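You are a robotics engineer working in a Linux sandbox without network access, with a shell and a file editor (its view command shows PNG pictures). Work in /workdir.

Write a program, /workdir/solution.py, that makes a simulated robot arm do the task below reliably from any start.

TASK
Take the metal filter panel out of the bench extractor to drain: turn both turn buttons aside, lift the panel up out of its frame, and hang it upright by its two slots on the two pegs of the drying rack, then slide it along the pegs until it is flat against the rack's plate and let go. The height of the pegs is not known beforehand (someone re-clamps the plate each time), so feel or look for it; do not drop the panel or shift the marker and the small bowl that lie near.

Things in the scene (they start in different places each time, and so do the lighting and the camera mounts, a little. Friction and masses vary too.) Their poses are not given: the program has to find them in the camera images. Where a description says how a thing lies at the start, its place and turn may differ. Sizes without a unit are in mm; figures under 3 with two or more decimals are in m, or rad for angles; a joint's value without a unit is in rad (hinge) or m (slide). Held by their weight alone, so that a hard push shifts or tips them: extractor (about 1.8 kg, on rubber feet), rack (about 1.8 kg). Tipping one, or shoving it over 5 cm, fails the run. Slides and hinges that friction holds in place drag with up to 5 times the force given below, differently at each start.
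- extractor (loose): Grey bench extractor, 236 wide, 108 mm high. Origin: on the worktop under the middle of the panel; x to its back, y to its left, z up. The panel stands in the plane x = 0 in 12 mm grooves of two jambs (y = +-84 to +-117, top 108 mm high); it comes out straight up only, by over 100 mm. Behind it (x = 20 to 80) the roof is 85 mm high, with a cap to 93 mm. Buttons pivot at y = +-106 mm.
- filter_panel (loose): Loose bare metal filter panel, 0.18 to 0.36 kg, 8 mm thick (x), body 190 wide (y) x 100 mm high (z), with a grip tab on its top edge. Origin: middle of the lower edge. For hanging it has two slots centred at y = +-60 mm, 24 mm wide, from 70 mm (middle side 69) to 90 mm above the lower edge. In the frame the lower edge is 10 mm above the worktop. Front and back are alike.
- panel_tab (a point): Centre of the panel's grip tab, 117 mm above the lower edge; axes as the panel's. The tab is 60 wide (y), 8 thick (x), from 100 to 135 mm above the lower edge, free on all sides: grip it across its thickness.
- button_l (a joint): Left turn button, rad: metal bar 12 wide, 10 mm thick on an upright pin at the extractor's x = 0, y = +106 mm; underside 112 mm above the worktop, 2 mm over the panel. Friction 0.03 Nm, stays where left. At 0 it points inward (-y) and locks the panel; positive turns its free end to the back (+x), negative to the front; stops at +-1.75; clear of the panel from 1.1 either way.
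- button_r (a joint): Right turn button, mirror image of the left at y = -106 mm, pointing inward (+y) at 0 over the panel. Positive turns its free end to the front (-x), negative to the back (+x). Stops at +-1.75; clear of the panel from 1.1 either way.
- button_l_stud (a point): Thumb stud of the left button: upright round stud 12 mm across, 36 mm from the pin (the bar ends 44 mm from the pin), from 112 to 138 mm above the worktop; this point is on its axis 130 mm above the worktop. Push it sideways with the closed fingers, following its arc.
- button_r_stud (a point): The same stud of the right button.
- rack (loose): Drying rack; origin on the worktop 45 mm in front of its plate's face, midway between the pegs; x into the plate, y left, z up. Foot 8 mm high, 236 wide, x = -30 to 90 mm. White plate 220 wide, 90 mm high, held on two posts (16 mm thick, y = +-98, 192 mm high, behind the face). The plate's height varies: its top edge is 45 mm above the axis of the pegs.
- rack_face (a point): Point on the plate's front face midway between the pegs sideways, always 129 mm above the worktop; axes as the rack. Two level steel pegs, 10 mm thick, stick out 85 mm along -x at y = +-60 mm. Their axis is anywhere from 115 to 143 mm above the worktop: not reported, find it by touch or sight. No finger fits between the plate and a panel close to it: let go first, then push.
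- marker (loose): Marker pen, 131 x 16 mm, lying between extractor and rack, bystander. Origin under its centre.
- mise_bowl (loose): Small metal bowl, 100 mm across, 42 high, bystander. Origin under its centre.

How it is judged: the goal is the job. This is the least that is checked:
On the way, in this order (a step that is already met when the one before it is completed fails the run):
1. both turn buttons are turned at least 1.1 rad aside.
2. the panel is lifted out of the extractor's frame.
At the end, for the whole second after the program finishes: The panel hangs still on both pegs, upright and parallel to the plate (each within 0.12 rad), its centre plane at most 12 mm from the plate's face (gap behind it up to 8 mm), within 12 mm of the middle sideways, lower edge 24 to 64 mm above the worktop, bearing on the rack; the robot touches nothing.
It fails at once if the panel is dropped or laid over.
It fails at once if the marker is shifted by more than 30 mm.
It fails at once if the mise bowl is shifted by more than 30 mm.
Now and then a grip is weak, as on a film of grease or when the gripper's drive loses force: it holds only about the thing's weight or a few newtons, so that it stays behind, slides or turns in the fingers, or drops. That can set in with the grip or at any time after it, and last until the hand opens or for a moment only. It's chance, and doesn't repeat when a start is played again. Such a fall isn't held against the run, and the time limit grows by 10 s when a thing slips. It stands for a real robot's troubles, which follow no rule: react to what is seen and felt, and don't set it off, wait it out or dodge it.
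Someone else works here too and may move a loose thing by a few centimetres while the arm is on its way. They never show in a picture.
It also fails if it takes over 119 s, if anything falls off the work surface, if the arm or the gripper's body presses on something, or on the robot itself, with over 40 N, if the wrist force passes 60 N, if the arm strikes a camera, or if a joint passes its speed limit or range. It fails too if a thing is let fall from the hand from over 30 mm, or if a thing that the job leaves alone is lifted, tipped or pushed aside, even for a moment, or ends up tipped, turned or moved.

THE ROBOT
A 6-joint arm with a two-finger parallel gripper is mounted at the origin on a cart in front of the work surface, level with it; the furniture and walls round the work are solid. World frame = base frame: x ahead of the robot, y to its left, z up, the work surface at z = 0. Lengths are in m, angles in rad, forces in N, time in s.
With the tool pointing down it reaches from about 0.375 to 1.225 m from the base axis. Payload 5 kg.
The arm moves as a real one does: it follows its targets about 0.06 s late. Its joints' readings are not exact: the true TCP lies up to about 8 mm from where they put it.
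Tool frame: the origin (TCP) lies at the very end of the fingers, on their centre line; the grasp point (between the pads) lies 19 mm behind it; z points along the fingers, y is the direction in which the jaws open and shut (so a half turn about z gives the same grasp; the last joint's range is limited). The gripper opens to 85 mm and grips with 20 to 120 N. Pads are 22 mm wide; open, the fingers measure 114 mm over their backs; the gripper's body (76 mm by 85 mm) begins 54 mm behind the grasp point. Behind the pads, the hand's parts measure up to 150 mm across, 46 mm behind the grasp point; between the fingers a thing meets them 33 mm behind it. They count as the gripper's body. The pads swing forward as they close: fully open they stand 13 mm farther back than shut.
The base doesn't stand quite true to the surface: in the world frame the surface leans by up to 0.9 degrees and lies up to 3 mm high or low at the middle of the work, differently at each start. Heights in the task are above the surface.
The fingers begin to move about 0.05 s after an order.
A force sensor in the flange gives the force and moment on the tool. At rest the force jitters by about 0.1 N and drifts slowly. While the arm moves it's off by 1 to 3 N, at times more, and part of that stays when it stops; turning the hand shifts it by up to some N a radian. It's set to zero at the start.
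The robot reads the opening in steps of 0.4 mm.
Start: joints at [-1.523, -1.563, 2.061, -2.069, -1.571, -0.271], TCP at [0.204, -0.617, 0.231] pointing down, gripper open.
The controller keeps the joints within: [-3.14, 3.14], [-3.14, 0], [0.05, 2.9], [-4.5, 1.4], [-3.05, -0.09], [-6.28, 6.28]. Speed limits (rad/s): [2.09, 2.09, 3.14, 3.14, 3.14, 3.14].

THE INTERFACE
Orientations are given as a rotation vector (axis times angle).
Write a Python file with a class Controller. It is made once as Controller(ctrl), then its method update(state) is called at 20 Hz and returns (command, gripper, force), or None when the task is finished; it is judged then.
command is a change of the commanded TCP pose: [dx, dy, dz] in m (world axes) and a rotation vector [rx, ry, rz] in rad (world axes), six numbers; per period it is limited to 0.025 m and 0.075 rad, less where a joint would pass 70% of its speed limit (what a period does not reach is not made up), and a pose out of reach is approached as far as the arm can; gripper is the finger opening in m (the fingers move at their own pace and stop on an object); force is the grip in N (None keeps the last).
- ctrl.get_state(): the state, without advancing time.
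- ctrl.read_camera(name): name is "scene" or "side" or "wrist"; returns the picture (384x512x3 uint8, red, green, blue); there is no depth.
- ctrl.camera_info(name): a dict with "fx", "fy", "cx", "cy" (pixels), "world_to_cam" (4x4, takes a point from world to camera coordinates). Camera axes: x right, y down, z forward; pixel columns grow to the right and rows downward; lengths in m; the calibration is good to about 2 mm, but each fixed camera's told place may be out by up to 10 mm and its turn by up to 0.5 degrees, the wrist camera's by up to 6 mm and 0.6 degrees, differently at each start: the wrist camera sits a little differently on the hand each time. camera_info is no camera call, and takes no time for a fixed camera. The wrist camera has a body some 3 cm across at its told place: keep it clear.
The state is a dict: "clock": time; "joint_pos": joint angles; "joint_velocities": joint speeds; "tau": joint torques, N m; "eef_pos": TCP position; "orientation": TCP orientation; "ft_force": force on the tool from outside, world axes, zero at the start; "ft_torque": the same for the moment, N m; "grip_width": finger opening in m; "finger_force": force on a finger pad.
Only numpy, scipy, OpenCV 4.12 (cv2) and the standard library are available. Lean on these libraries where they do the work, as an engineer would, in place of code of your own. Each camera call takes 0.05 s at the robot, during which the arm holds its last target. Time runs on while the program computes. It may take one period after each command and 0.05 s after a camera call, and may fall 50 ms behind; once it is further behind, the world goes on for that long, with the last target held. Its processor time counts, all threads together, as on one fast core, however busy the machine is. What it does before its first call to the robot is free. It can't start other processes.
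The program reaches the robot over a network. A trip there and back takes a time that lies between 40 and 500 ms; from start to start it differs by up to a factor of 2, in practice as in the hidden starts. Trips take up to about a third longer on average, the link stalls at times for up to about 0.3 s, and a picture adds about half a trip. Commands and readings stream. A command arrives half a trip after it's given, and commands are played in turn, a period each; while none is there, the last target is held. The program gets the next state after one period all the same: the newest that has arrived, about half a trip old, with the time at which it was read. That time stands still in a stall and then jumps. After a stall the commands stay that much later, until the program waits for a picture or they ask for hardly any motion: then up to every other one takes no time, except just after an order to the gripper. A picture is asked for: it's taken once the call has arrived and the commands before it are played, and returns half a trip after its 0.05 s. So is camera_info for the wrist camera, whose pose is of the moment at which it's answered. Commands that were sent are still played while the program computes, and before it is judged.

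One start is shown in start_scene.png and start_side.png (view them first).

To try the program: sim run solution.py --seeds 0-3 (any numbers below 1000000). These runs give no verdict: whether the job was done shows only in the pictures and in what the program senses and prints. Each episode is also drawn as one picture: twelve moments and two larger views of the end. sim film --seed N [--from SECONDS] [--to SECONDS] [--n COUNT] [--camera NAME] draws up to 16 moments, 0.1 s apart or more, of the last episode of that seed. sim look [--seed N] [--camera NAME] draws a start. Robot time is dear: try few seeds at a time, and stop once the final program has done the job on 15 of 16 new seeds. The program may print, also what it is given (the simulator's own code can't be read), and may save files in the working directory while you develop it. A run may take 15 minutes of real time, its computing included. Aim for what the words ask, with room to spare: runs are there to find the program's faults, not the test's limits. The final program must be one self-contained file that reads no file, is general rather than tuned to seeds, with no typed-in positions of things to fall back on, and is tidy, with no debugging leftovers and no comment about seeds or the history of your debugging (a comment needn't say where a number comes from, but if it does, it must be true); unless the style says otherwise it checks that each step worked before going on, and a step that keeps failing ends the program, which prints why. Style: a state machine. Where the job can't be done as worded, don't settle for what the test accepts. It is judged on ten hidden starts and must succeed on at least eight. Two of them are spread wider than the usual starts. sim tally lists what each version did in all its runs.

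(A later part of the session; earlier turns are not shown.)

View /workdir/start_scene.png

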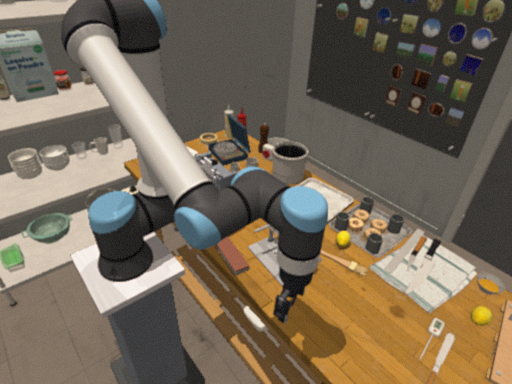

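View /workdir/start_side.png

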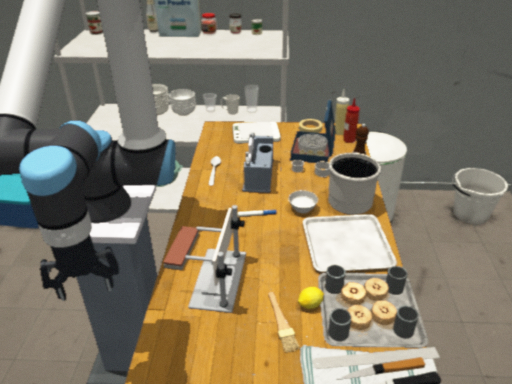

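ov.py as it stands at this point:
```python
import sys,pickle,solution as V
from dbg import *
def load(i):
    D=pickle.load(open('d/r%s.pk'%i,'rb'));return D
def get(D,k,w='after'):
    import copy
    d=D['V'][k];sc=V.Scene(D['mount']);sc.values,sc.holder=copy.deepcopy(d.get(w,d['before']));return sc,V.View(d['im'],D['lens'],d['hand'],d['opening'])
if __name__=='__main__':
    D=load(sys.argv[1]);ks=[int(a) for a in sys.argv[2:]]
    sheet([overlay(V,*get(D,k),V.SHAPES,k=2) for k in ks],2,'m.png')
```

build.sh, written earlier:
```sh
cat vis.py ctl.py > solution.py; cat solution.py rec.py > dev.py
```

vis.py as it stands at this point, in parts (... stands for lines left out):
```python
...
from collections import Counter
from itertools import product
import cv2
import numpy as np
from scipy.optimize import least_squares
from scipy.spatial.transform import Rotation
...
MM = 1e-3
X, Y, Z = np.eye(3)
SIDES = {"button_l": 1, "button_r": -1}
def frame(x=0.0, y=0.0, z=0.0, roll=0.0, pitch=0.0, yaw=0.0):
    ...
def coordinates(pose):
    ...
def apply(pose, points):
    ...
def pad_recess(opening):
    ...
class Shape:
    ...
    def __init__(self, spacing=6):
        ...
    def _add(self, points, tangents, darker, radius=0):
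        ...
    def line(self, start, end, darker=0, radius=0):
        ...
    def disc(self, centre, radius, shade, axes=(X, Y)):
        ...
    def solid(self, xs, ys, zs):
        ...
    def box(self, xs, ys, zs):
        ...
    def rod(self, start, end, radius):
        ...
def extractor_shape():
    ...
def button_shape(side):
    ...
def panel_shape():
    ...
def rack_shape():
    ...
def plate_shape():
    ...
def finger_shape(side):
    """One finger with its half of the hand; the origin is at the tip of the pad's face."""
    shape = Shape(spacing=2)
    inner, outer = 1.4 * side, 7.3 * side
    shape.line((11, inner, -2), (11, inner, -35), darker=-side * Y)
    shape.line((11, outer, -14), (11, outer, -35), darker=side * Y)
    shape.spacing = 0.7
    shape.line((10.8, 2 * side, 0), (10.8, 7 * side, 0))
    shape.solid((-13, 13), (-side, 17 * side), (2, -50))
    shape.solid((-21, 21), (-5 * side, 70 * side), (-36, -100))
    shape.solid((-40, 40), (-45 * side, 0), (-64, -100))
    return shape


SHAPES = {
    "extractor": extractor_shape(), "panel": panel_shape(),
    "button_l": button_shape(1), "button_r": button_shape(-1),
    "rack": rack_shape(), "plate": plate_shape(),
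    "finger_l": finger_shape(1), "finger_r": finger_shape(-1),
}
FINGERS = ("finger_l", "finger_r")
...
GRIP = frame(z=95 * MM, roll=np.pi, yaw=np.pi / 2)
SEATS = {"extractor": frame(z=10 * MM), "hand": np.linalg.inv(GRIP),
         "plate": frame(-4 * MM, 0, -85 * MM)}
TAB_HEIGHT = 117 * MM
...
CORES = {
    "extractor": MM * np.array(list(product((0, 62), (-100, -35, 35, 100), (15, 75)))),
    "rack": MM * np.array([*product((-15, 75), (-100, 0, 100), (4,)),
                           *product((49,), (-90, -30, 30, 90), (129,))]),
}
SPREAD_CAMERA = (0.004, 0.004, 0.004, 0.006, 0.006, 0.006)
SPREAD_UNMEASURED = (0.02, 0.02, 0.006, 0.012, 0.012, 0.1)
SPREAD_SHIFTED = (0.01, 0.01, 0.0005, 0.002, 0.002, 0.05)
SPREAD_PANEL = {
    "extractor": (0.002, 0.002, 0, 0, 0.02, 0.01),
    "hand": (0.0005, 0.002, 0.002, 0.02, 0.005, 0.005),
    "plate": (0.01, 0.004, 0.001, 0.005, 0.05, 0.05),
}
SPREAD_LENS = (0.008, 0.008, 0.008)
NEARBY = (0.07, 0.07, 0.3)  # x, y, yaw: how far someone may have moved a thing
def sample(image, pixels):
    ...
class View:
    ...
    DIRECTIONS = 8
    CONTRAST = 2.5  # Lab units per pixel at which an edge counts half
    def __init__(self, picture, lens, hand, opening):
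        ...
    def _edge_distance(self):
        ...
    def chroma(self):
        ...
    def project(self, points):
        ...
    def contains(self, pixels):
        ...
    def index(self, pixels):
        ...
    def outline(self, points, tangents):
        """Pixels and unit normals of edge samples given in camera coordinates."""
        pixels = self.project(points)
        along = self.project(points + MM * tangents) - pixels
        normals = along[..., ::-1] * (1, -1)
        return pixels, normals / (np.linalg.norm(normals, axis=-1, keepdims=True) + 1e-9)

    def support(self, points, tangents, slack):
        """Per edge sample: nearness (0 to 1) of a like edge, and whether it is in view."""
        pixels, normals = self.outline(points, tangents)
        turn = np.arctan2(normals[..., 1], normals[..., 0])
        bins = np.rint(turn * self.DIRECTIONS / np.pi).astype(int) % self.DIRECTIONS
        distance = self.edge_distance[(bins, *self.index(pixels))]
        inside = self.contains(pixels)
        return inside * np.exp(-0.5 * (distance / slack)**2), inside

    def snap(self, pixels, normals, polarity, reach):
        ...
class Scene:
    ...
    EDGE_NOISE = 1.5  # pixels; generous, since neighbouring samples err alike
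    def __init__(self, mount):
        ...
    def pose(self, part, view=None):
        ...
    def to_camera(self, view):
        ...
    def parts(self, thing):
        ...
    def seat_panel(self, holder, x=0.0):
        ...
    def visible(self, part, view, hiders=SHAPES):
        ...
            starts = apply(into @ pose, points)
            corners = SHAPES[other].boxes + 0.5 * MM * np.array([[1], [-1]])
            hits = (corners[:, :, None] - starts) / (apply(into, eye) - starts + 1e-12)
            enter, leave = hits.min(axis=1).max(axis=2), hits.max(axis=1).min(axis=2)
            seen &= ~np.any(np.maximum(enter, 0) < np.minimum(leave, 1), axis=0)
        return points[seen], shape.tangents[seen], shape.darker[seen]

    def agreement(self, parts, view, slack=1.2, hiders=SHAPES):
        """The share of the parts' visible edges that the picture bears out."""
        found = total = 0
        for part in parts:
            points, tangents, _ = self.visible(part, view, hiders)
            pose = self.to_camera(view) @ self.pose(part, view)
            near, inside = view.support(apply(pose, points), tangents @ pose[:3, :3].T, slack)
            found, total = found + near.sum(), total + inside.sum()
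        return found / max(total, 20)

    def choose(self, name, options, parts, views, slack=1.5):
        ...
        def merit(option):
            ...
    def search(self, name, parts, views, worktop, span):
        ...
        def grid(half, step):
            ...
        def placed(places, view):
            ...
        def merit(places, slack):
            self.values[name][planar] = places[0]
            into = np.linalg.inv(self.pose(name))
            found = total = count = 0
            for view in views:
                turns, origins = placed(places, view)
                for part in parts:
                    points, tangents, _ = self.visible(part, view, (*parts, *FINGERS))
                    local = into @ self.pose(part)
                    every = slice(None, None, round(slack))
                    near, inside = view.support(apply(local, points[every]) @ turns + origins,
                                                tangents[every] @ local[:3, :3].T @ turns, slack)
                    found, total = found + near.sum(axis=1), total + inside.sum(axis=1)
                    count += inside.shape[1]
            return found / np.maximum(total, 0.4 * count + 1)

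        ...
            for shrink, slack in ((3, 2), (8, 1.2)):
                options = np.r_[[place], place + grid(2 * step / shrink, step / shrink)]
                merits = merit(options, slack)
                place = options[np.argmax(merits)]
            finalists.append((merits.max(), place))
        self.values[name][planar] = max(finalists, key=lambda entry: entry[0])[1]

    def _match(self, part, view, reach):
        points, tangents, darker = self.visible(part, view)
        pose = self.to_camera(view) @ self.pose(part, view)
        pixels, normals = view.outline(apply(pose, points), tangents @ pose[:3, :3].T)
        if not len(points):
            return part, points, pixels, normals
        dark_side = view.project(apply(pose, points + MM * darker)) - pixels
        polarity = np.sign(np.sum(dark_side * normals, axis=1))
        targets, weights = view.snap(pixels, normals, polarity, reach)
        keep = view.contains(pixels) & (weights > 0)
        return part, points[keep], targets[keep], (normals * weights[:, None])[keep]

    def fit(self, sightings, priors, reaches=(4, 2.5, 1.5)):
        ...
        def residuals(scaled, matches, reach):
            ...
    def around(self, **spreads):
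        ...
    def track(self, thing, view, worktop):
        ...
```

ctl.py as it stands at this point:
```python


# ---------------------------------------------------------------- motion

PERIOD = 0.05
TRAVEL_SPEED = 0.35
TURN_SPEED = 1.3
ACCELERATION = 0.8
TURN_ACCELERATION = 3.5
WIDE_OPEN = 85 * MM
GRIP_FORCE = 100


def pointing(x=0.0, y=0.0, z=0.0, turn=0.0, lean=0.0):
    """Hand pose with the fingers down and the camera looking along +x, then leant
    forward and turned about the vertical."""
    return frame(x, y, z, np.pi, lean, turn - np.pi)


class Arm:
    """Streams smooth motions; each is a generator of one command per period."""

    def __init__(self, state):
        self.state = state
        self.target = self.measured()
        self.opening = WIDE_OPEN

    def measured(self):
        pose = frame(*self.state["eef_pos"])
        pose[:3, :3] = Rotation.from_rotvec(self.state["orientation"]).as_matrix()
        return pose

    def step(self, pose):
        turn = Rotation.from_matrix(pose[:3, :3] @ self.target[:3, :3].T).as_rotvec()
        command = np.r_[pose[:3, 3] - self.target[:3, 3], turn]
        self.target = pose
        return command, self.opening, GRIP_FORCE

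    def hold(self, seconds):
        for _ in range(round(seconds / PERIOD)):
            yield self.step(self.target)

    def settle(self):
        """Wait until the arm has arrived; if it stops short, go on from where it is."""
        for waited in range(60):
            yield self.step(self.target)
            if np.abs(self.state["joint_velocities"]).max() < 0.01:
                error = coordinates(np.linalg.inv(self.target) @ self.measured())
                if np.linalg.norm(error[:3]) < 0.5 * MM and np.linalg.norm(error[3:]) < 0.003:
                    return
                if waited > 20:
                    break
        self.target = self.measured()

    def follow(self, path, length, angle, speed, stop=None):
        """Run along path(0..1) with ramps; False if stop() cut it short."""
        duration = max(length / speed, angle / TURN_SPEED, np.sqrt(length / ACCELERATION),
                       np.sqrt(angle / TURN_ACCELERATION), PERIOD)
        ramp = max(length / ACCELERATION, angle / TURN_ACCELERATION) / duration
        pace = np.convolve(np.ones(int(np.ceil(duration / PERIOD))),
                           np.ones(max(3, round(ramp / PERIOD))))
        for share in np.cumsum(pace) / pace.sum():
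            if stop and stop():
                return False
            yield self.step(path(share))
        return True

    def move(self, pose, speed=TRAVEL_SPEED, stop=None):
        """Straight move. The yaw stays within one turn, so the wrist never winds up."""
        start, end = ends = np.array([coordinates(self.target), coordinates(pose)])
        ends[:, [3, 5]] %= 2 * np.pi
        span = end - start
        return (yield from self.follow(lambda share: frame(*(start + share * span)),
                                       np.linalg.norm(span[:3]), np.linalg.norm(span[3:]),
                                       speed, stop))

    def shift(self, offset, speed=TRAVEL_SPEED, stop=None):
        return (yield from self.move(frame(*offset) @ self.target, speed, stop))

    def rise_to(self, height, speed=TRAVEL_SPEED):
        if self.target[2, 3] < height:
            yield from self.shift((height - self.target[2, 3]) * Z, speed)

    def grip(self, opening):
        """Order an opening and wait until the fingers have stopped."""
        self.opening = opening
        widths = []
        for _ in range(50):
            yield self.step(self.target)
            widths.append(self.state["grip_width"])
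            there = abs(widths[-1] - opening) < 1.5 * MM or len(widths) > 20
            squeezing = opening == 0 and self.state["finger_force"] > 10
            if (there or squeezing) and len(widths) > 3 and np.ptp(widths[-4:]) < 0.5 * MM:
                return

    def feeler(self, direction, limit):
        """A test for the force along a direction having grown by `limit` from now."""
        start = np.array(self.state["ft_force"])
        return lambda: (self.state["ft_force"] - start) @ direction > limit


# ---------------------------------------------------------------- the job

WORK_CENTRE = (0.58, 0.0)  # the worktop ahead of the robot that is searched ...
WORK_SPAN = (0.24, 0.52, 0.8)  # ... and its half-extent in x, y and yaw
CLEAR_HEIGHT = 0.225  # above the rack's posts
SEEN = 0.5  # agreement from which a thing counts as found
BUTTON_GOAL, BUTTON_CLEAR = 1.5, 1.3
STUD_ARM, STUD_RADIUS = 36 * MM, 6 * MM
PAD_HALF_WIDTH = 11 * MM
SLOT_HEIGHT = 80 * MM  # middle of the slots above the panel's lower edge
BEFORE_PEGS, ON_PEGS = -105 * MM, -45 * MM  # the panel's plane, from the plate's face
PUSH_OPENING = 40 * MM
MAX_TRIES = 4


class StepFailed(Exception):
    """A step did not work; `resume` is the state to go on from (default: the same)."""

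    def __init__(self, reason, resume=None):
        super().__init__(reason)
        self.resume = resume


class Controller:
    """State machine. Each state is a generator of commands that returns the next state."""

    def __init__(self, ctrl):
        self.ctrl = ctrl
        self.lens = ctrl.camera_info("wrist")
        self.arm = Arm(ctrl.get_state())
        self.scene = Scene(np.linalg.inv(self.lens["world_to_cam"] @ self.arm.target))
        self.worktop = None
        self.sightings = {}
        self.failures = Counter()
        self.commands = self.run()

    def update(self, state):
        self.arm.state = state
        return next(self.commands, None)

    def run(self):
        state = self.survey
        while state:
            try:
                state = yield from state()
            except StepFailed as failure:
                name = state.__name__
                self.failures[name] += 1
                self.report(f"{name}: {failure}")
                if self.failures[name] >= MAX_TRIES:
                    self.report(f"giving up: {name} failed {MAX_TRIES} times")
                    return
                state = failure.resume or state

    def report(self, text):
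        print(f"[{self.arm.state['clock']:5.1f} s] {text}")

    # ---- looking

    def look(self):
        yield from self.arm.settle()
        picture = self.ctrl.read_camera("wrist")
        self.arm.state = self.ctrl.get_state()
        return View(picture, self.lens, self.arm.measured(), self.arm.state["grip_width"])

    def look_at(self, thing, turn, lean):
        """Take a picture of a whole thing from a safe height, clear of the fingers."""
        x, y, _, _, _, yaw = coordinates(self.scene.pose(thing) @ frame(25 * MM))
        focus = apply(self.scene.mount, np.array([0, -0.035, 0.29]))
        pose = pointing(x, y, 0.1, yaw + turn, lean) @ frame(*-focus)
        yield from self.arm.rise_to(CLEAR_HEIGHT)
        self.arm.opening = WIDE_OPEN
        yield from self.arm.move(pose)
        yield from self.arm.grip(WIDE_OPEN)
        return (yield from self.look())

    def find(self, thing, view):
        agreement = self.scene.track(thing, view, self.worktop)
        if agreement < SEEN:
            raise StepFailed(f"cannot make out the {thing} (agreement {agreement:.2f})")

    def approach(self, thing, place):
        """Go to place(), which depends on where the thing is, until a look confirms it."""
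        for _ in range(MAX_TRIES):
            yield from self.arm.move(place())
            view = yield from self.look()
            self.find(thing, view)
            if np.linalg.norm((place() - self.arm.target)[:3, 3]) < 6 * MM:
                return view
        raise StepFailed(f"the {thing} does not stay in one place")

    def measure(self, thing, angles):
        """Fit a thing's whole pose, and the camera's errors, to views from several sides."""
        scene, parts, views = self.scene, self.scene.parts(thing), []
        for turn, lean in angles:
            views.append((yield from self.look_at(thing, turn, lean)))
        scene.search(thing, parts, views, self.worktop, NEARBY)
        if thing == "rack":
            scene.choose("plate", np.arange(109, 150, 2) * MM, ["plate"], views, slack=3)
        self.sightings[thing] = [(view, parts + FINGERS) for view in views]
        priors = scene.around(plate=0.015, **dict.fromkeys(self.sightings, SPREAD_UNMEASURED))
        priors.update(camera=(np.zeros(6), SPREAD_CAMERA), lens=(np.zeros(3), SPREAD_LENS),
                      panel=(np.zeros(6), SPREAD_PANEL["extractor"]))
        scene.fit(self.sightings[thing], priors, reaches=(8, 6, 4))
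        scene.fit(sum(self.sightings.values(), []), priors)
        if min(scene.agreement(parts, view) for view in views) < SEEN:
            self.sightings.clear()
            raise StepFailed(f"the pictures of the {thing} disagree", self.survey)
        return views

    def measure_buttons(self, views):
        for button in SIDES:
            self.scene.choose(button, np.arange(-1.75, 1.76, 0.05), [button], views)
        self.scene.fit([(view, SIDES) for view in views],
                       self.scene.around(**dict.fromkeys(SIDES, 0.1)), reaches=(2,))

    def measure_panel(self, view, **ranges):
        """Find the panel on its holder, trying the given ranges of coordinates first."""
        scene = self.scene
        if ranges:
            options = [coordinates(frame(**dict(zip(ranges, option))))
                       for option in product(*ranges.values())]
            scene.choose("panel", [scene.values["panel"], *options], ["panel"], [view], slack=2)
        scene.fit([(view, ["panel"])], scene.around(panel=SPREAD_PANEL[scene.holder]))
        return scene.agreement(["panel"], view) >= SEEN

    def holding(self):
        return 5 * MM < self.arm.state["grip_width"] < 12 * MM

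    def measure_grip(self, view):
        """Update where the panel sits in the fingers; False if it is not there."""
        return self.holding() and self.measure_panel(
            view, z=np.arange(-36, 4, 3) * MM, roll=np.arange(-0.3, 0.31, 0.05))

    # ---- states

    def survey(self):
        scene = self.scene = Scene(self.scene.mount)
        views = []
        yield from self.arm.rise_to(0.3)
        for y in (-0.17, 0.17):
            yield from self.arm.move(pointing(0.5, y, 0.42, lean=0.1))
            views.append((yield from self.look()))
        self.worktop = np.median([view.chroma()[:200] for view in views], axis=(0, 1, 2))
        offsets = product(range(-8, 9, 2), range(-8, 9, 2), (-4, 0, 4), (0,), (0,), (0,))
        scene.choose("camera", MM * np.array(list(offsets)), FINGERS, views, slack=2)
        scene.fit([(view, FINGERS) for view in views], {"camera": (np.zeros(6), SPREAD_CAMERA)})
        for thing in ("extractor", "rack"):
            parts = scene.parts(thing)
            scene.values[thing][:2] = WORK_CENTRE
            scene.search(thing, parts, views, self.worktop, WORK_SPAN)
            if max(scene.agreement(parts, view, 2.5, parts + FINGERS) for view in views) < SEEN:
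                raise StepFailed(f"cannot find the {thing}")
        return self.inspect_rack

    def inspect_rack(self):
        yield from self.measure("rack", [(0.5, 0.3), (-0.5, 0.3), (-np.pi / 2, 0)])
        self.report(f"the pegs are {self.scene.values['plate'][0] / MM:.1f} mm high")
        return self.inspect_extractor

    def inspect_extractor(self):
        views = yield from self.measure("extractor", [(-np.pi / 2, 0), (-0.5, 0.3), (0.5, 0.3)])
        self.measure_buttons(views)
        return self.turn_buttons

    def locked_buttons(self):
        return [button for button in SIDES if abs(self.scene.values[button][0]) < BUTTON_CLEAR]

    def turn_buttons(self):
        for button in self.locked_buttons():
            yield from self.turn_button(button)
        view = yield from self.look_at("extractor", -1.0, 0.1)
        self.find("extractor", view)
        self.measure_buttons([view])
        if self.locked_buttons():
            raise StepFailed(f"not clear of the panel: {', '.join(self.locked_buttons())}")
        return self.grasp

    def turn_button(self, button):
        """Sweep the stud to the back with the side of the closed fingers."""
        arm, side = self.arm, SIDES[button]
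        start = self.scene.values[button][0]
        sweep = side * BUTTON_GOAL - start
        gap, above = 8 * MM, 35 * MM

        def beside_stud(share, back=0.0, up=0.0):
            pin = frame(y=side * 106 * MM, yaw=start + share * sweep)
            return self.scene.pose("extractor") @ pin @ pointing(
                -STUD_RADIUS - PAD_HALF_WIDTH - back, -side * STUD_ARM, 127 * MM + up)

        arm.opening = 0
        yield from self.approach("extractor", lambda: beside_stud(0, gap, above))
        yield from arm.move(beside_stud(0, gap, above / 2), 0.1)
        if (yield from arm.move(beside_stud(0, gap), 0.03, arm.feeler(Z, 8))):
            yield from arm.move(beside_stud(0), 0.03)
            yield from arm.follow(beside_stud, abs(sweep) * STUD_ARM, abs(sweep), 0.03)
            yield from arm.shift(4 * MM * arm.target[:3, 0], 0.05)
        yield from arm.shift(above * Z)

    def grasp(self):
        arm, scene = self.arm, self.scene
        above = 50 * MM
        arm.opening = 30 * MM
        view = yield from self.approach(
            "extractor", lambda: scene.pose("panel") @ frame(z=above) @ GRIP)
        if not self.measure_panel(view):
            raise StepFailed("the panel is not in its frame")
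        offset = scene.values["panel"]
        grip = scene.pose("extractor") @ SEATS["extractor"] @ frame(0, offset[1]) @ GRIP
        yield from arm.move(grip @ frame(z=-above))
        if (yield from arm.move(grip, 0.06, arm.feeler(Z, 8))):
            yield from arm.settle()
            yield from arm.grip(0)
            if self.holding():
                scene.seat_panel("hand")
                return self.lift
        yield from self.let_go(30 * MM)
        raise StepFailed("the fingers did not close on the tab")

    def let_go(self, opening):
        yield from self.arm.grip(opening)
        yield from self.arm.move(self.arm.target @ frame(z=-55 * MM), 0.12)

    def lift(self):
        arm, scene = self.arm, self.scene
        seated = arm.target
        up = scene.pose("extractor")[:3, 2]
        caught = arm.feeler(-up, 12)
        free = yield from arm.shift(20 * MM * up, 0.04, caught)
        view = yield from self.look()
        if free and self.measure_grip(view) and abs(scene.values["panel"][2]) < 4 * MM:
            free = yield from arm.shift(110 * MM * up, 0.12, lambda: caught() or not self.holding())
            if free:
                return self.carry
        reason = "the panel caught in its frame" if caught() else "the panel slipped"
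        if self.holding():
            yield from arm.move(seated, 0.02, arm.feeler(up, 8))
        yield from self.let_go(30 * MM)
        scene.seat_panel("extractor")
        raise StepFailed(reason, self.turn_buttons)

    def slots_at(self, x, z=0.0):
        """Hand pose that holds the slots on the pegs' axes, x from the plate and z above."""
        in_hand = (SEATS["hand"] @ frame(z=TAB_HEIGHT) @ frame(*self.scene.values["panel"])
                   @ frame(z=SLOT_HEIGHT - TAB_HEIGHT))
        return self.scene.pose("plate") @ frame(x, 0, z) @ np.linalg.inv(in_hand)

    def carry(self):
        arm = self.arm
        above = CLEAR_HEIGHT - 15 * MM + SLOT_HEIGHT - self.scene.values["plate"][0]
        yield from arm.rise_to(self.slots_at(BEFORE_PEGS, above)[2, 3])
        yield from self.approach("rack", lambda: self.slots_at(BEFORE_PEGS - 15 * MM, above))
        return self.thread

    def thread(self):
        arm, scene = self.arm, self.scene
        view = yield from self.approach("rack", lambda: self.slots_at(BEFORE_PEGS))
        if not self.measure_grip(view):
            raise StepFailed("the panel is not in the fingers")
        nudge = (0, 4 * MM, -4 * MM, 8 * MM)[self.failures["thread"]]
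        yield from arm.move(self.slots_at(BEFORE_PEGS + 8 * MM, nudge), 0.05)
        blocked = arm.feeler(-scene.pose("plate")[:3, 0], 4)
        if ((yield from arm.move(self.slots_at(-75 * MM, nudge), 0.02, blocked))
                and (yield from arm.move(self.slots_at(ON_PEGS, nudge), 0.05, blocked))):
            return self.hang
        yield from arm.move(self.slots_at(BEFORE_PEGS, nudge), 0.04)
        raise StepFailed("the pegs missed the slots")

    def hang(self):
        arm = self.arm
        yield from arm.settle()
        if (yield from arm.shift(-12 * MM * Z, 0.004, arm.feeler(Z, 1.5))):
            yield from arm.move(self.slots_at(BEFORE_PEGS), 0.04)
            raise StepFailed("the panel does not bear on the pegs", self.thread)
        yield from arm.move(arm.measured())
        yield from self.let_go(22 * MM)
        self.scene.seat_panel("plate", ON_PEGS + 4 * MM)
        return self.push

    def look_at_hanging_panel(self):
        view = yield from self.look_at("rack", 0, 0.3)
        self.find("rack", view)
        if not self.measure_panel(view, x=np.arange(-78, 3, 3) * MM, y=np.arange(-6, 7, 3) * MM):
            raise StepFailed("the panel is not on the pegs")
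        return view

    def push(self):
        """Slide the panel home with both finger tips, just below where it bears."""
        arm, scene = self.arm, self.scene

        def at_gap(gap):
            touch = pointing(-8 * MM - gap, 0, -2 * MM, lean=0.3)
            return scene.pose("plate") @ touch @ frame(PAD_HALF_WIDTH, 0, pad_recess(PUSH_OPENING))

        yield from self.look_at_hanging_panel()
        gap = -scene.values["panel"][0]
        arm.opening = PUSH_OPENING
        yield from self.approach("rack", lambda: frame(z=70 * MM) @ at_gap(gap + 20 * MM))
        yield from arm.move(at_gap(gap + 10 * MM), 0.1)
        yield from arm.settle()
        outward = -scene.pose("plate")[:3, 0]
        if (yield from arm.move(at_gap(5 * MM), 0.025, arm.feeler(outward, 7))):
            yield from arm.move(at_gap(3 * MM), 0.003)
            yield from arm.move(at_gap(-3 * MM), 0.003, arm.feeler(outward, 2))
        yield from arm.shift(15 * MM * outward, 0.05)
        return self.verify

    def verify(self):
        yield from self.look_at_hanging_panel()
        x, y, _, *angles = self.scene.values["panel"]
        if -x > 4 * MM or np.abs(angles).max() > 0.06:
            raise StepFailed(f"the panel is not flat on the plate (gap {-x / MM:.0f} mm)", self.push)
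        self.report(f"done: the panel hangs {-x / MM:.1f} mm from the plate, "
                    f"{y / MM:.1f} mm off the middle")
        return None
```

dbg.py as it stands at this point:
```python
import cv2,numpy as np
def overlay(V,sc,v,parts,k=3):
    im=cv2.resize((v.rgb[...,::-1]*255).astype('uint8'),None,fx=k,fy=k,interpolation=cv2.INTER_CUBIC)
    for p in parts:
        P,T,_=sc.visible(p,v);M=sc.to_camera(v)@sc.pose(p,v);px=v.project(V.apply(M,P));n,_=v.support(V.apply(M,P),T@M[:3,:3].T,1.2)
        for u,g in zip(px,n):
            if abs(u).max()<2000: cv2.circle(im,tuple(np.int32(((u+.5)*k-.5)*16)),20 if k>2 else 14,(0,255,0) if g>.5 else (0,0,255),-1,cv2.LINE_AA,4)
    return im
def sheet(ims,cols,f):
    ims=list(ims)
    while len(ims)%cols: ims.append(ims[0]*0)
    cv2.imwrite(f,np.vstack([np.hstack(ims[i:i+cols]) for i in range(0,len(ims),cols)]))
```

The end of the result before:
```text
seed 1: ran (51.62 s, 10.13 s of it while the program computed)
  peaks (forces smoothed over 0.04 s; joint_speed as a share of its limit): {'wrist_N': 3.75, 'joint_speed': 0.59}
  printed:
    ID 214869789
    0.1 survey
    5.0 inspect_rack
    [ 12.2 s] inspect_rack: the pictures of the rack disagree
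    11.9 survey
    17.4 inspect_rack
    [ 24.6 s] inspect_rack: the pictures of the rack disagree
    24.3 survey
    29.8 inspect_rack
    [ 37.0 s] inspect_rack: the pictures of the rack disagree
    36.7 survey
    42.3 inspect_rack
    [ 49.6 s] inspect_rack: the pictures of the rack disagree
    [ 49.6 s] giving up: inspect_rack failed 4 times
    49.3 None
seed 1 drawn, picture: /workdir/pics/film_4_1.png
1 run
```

```bash
cd /workdir; python3 ov.py 214869789 16 17 18 19; python3 - <<'E'
from ov import *
D=load('214869789')
for k in (16,17,18,19):
    sc,v=get(D,k);print(sc.agreement(sc.parts('rack'),v))
print(sc.values)
E
```

View /workdir/m.png

```text
0.7921959279114719
0.21027760691456981
0.4369440840623924
0.5069487859898267
{'camera': array([ 1.18444563e-02, -9.02758908e-03, -5.96882402e-03, -1.04222573e-02,
       -1.22522837e-02, -8.75389489e-05]), 'extractor': array([ 0.48      , -0.20791667,  0.        ,  0.        ,  0.        ,
        0.19166667]), 'rack': array([ 0.52763086,  0.30873528, -0.00185873, -0.01322006, -0.04189405,
       -0.05768814]), 'panel': array([0., 0., 0., 0., 0., 0.]), 'lens': array([ 0.0058164 ,  0.00736249, -0.0097116 ]), 'plate': array([0.12961679]), 'button_l': array([0.]), 'button_r': array([0.])}
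```

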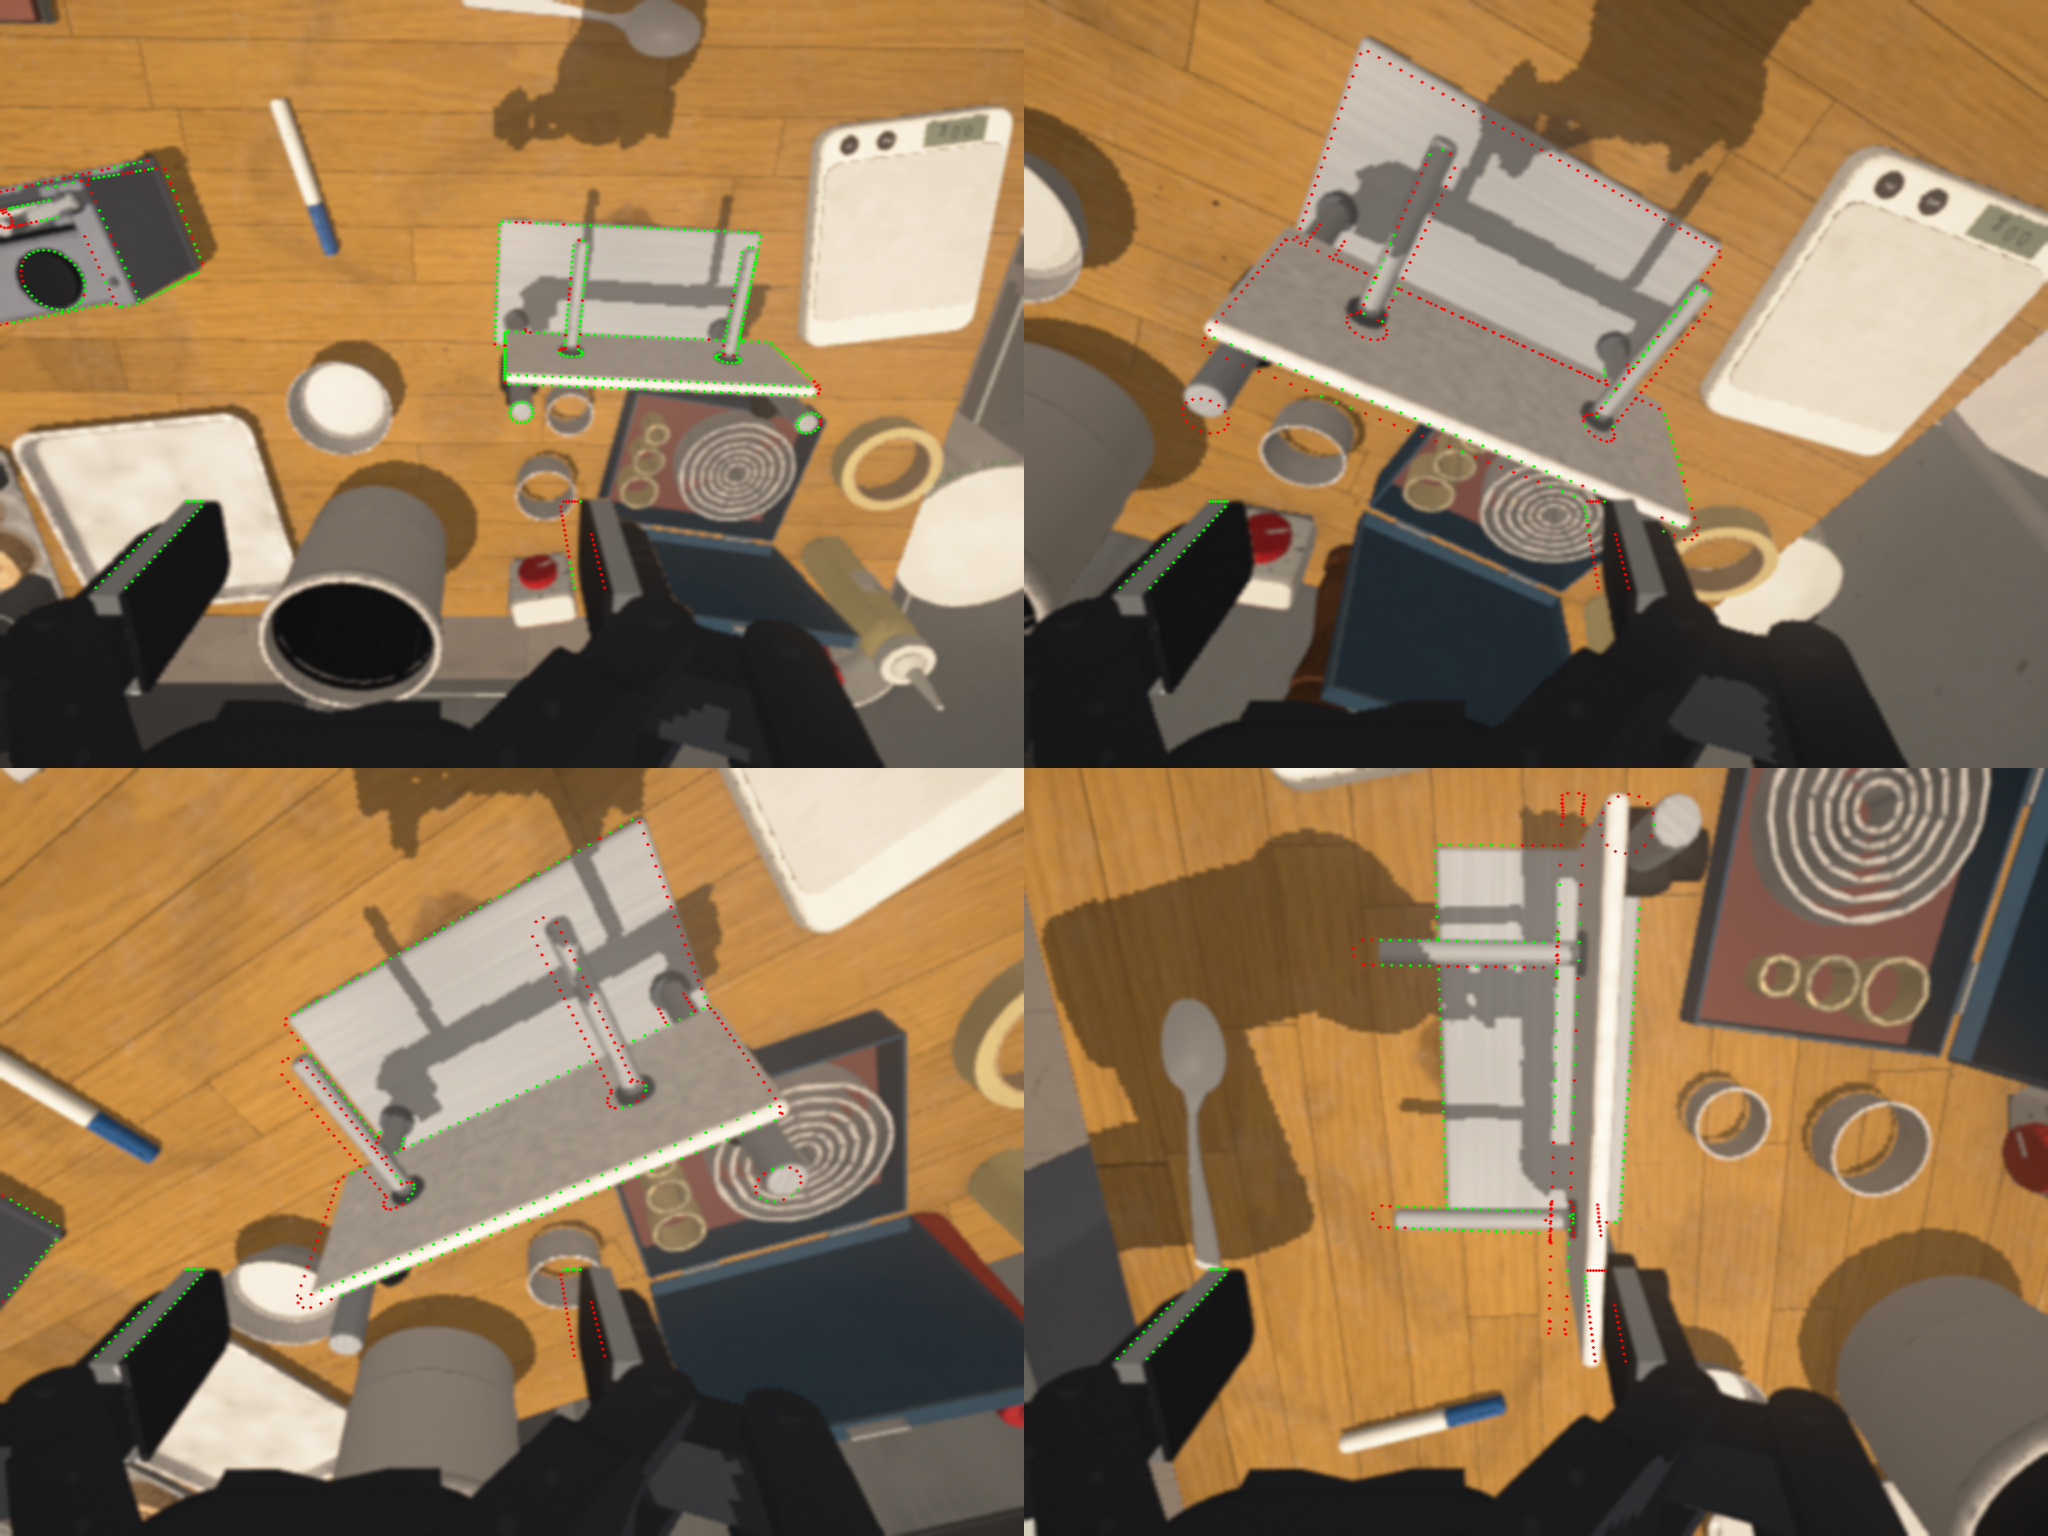

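```bash
cd /workdir; cat > ed.py <<'E'
class F:
    def __init__(s,f): s.f=f
    def __call__(s,a,b):
        t=open(s.f).read();assert a in t,a;open(s.f,'w').write(t.replace(a,b))
    def between(s,a,b,new):
        t=open(s.f).read();i=t.index(a);j=t.index(b,i) if b else len(t);open(s.f,'w').write(t[:i]+new+t[j:])
v,c,r=F('vis.py'),F('ctl.py'),F('rec.py')
E
python3 - <<'E'
from ed import *
v('''            points, tangents, _ = self.visible(part, view, hiders)
            pose = self.to_camera(view) @ self.pose(part, view)
            near, inside = view.support(apply(pose, points), tangents @ pose[:3, :3].T, slack)
''','''            _, pixels, normals, polarity = self.outline(part, view, hiders)
            near, inside = view.support(pixels, normals, slack)
            near *= view.brightening(pixels, normals) * polarity <= -0.3 * abs(polarity)
''')
v('''    def agreement(self''','''    def outline(self, part, view, hiders=SHAPES):
        """Visible samples, their pixels and normals, and +-1 if darker along the normal."""
        points, tangents, darker = self.visible(part, view, hiders)
        pose = self.to_camera(view) @ self.pose(part, view)
        pixels, normals = view.outline(apply(pose, points), tangents @ pose[:3, :3].T)
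        dark_side = view.project(apply(pose, points + MM * darker)) - pixels
        return points, pixels, normals, np.sign(np.sum(dark_side * normals, axis=1))

    def agreement(self''')
v('''    def support(self, points, tangents, slack):''','''    def brightening(self, pixels, normals):
        at = (*self.index(pixels), 0)
        return self.dx[at] * normals[:, 0] + self.dy[at] * normals[:, 1]

    def support(self, pixels, normals, slack):''')
v('''        pixels, normals = self.outline(points, tangents)
        turn''','''        turn''')
v('''                    near, inside = view.support(apply(local, points[every]) @ turns + origins,
                                                tangents[every] @ local[:3, :3].T @ turns, slack)
''','''                    pixels, normals = view.outline(apply(local, points[every]) @ turns + origins,
                                                   tangents[every] @ local[:3, :3].T @ turns)
                    near, inside = view.support(pixels, normals, slack)
''')
v.between('    def _match(','        targets, weights','''    def _match(self, part, view, reach):
        points, pixels, normals, polarity = self.outline(part, view)
        if not len(points):
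            return part, points, pixels, normals
''')
v('''    shape.spacing = 0.7
''','''    shape.line((-10.5, 0, -3), (-10.5, 0, -22), darker=side * Y)
    shape.line((-9, 0, -0.3), (9, 0, -0.3), darker=side * Y)
    shape.spacing = 0.7
''')
c('''range(-8, 9, 2), range(-8, 9, 2), (-4, 0, 4)''','''range(-9, 10), range(-9, 10), range(-6, 7, 3)''')
c('''FINGERS, views, slack=2)''','''FINGERS, views[:1], slack=2)''')
F('dbg.py')('v.support(V.apply(M,P),T@M[:3,:3].T,1.2)','v.support(*v.outline(V.apply(M,P),T@M[:3,:3].T),1.2)')
E
sh build.sh
cat > replay.py <<'E'
# replays recorded pictures through the perception of the first states
import sys,pickle,time,solution as V,numpy as np
from ov import *
np.set_printoptions(precision=1,suppress=True,linewidth=200)
def drive(g):
    try:
        while 1: next(g)
    except StopIteration as e: return e.value
class A:
    state={'clock':0,'grip_width':.008}
    def __getattr__(s,n): return lambda *a,**k: iter(())
def replay(i):
    D=load(i);c=V.Controller.__new__(V.Controller);c.arm=A();c.scene=V.Scene(D['mount']);c.sightings={}
    vs=[V.View(d['im'],D['lens'],d['hand'],d['opening']) for d in D['V']];it=iter(vs)
    def look(*a):
        return next(it);yield
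    c.look=look
    for f in (c.survey,c.inspect_rack,c.inspect_extractor):
        t=time.process_time()
        try: drive(f())
        except V.StepFailed as e: print(e)
        print(f.__name__,'%.2f'%(time.process_time()-t),*[(k,str(x*1000)) for k,x in c.scene.values.items()])
        print(['%.2f'%c.scene.agreement(p[:2],w) for w,p in sum(c.sightings.values(),[])])
    return c,vs,D
if __name__=='__main__':
    c,vs,D=replay(sys.argv[1])
E
OMP_NUM_THREADS=1 python3 replay.py 214869789 | head -5;  sim run dev.py --seeds 1
```

```text
survey 2.53 ('camera', '[ 2.9 -3.   2.1  0.7  0.2 -3.4]') ('extractor', '[ 484.6 -213.3    0.     0.     0.   191.7]') ('rack', '[527.9 304.6   0.    0.    0.  -45.8]') ('panel', '[0. 0. 0. 0. 0. 0.]') ('lens', '[0. 0. 0.]') ('plate', '[129.]') ('button_l', '[0.]') ('button_r', '[0.]')
[]
[  0.0 s] the pegs are 128.2 mm high
inspect_rack 0.71 ('camera', '[ 2.3 -2.3  1.3  0.7  3.9 -5. ]') ('extractor', '[ 484.6 -213.3    0.     0.     0.   191.7]') ('rack', '[527.7 307.4  -8.5  -7.   19.2 -46.2]') ('panel', '[0. 0. 0. 0. 0. 0.]') ('lens', '[ 2.7 -0.8  5. ]') ('plate', '[128.2]') ('button_l', '[0.]') ('button_r', '[0.]')
['0.81', '0.78', '0.80']
seed 1: ran (68.33 s, 8.53 s of it while the program computed)
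  peaks (forces smoothed over 0.04 s; joint_speed as a share of its limit): {'wrist_N': 7.44, 'joint_speed': 0.59}
  printed:
    ID 215041655
    0.1 survey
    5.0 inspect_rack
       rack [527.7 307.7  -8.   -4.9  19.7 -49.9] cam [ 2.8 -2.   1.3  0.6  4.9 -1.3] [0.6 2.5 5.1] ['0.79', '0.78', '0.82']
    [ 12.8 s] the pegs are 128.4 mm high
    12.5 inspect_extractor
       extractor [ 485.7 -211.8   -6.2    9.5   15.4  191.4] cam [ 2.4 -2.3  1.2  1.2  5.4 -3.3] [1.6 1.  3.5] ['0.66', '0.82', '0.81']
       buttons ['0.16 (0.68)', '-0.10 (0.61)']
    19.1 turn_buttons
       v8 find extractor 0.79 [-0.7 -1.   0.2 -0.4  1.2  1.1]
       v9 find extractor 0.81 [ 0.7  0.7  0.1  0.1  0.6 -0.1]
       v10 find extractor 0.73 [-0.4  0.2 -0.1 -0.   0.6 -2.3]
       buttons ['1.45 (0.74)', '-1.52 (0.76)']
    34.0 grasp
       v11 find extractor 0.71 [ 0.2  0.   0.3  0.4 -0.6  3.3]
       v11 panel extractor [-0.7  0.1  0.   0.   1.2  0.9] 0.63
    38.0 lift
       v12 panel hand [ 0.  -0.7  3.2 12.2  1.   1.3] 0.69
    40.4 carry
       v13 find rack 0.82 [ 0.2 -0.3  0.  -0.2 -0.3  3.5]
    43.2 thread
       v14 find rack 0.70 [-0.   0.3  0.   0.   0.2 -4. ]
       v14 panel hand [ 0.1 -0.4  3.5 -3.2  2.   2.1] 0.74
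    47.9 hang
    50.0 push
       v15 find rack 0.79 [ 0.  -0.1 -0.4  0.  -1.   2.8]
       v15 panel plate [-41.1   0.   -0.   -0.   -5.5   1.6] 0.84
       v16 find rack 0.78 [-0.4 -0.2  0.3 -0.1  0.4 -0.3]
    60.5 verify
       v17 find rack 0.54 [41.3 -1.8 -0.4 -0.6  0.2 -5.1]
       v17 panel plate [-41.1   0.1  -0.3  -1.7  -6.7   2.3] 0.79
    [ 62.3 s] verify: the panel is not flat on the plate (gap 41 mm)
    62.0 push
       v18 find rack 0.47 [ 0.3  0.2  0.  -0.1  0.   0.7]
    [ 63.7 s] push: cannot make out the rack (agreement 0.47)
       v19 find rack 0.47 [-0.   0.  -0.  -0.1 -0.1  0.9]
    [ 64.7 s] push: cannot make out the rack (agreement 0.47)
       v20 find rack 0.47 [ 0.  -0.   0.  -0.1 -0.1 -0.4]
    [ 65.6 s] push: cannot make out the rack (agreement 0.47)
       v21 find rack 0.47 [ 0.  -0.   0.  -0.1 -0.1 -0.2]
    [ 66.6 s] push: cannot make out the rack (agreement 0.47)
    [ 66.6 s] giving up: push failed 4 times
    66.3 None
seed 1 drawn, picture: /workdir/pics/film_5_1.png
1 run
```

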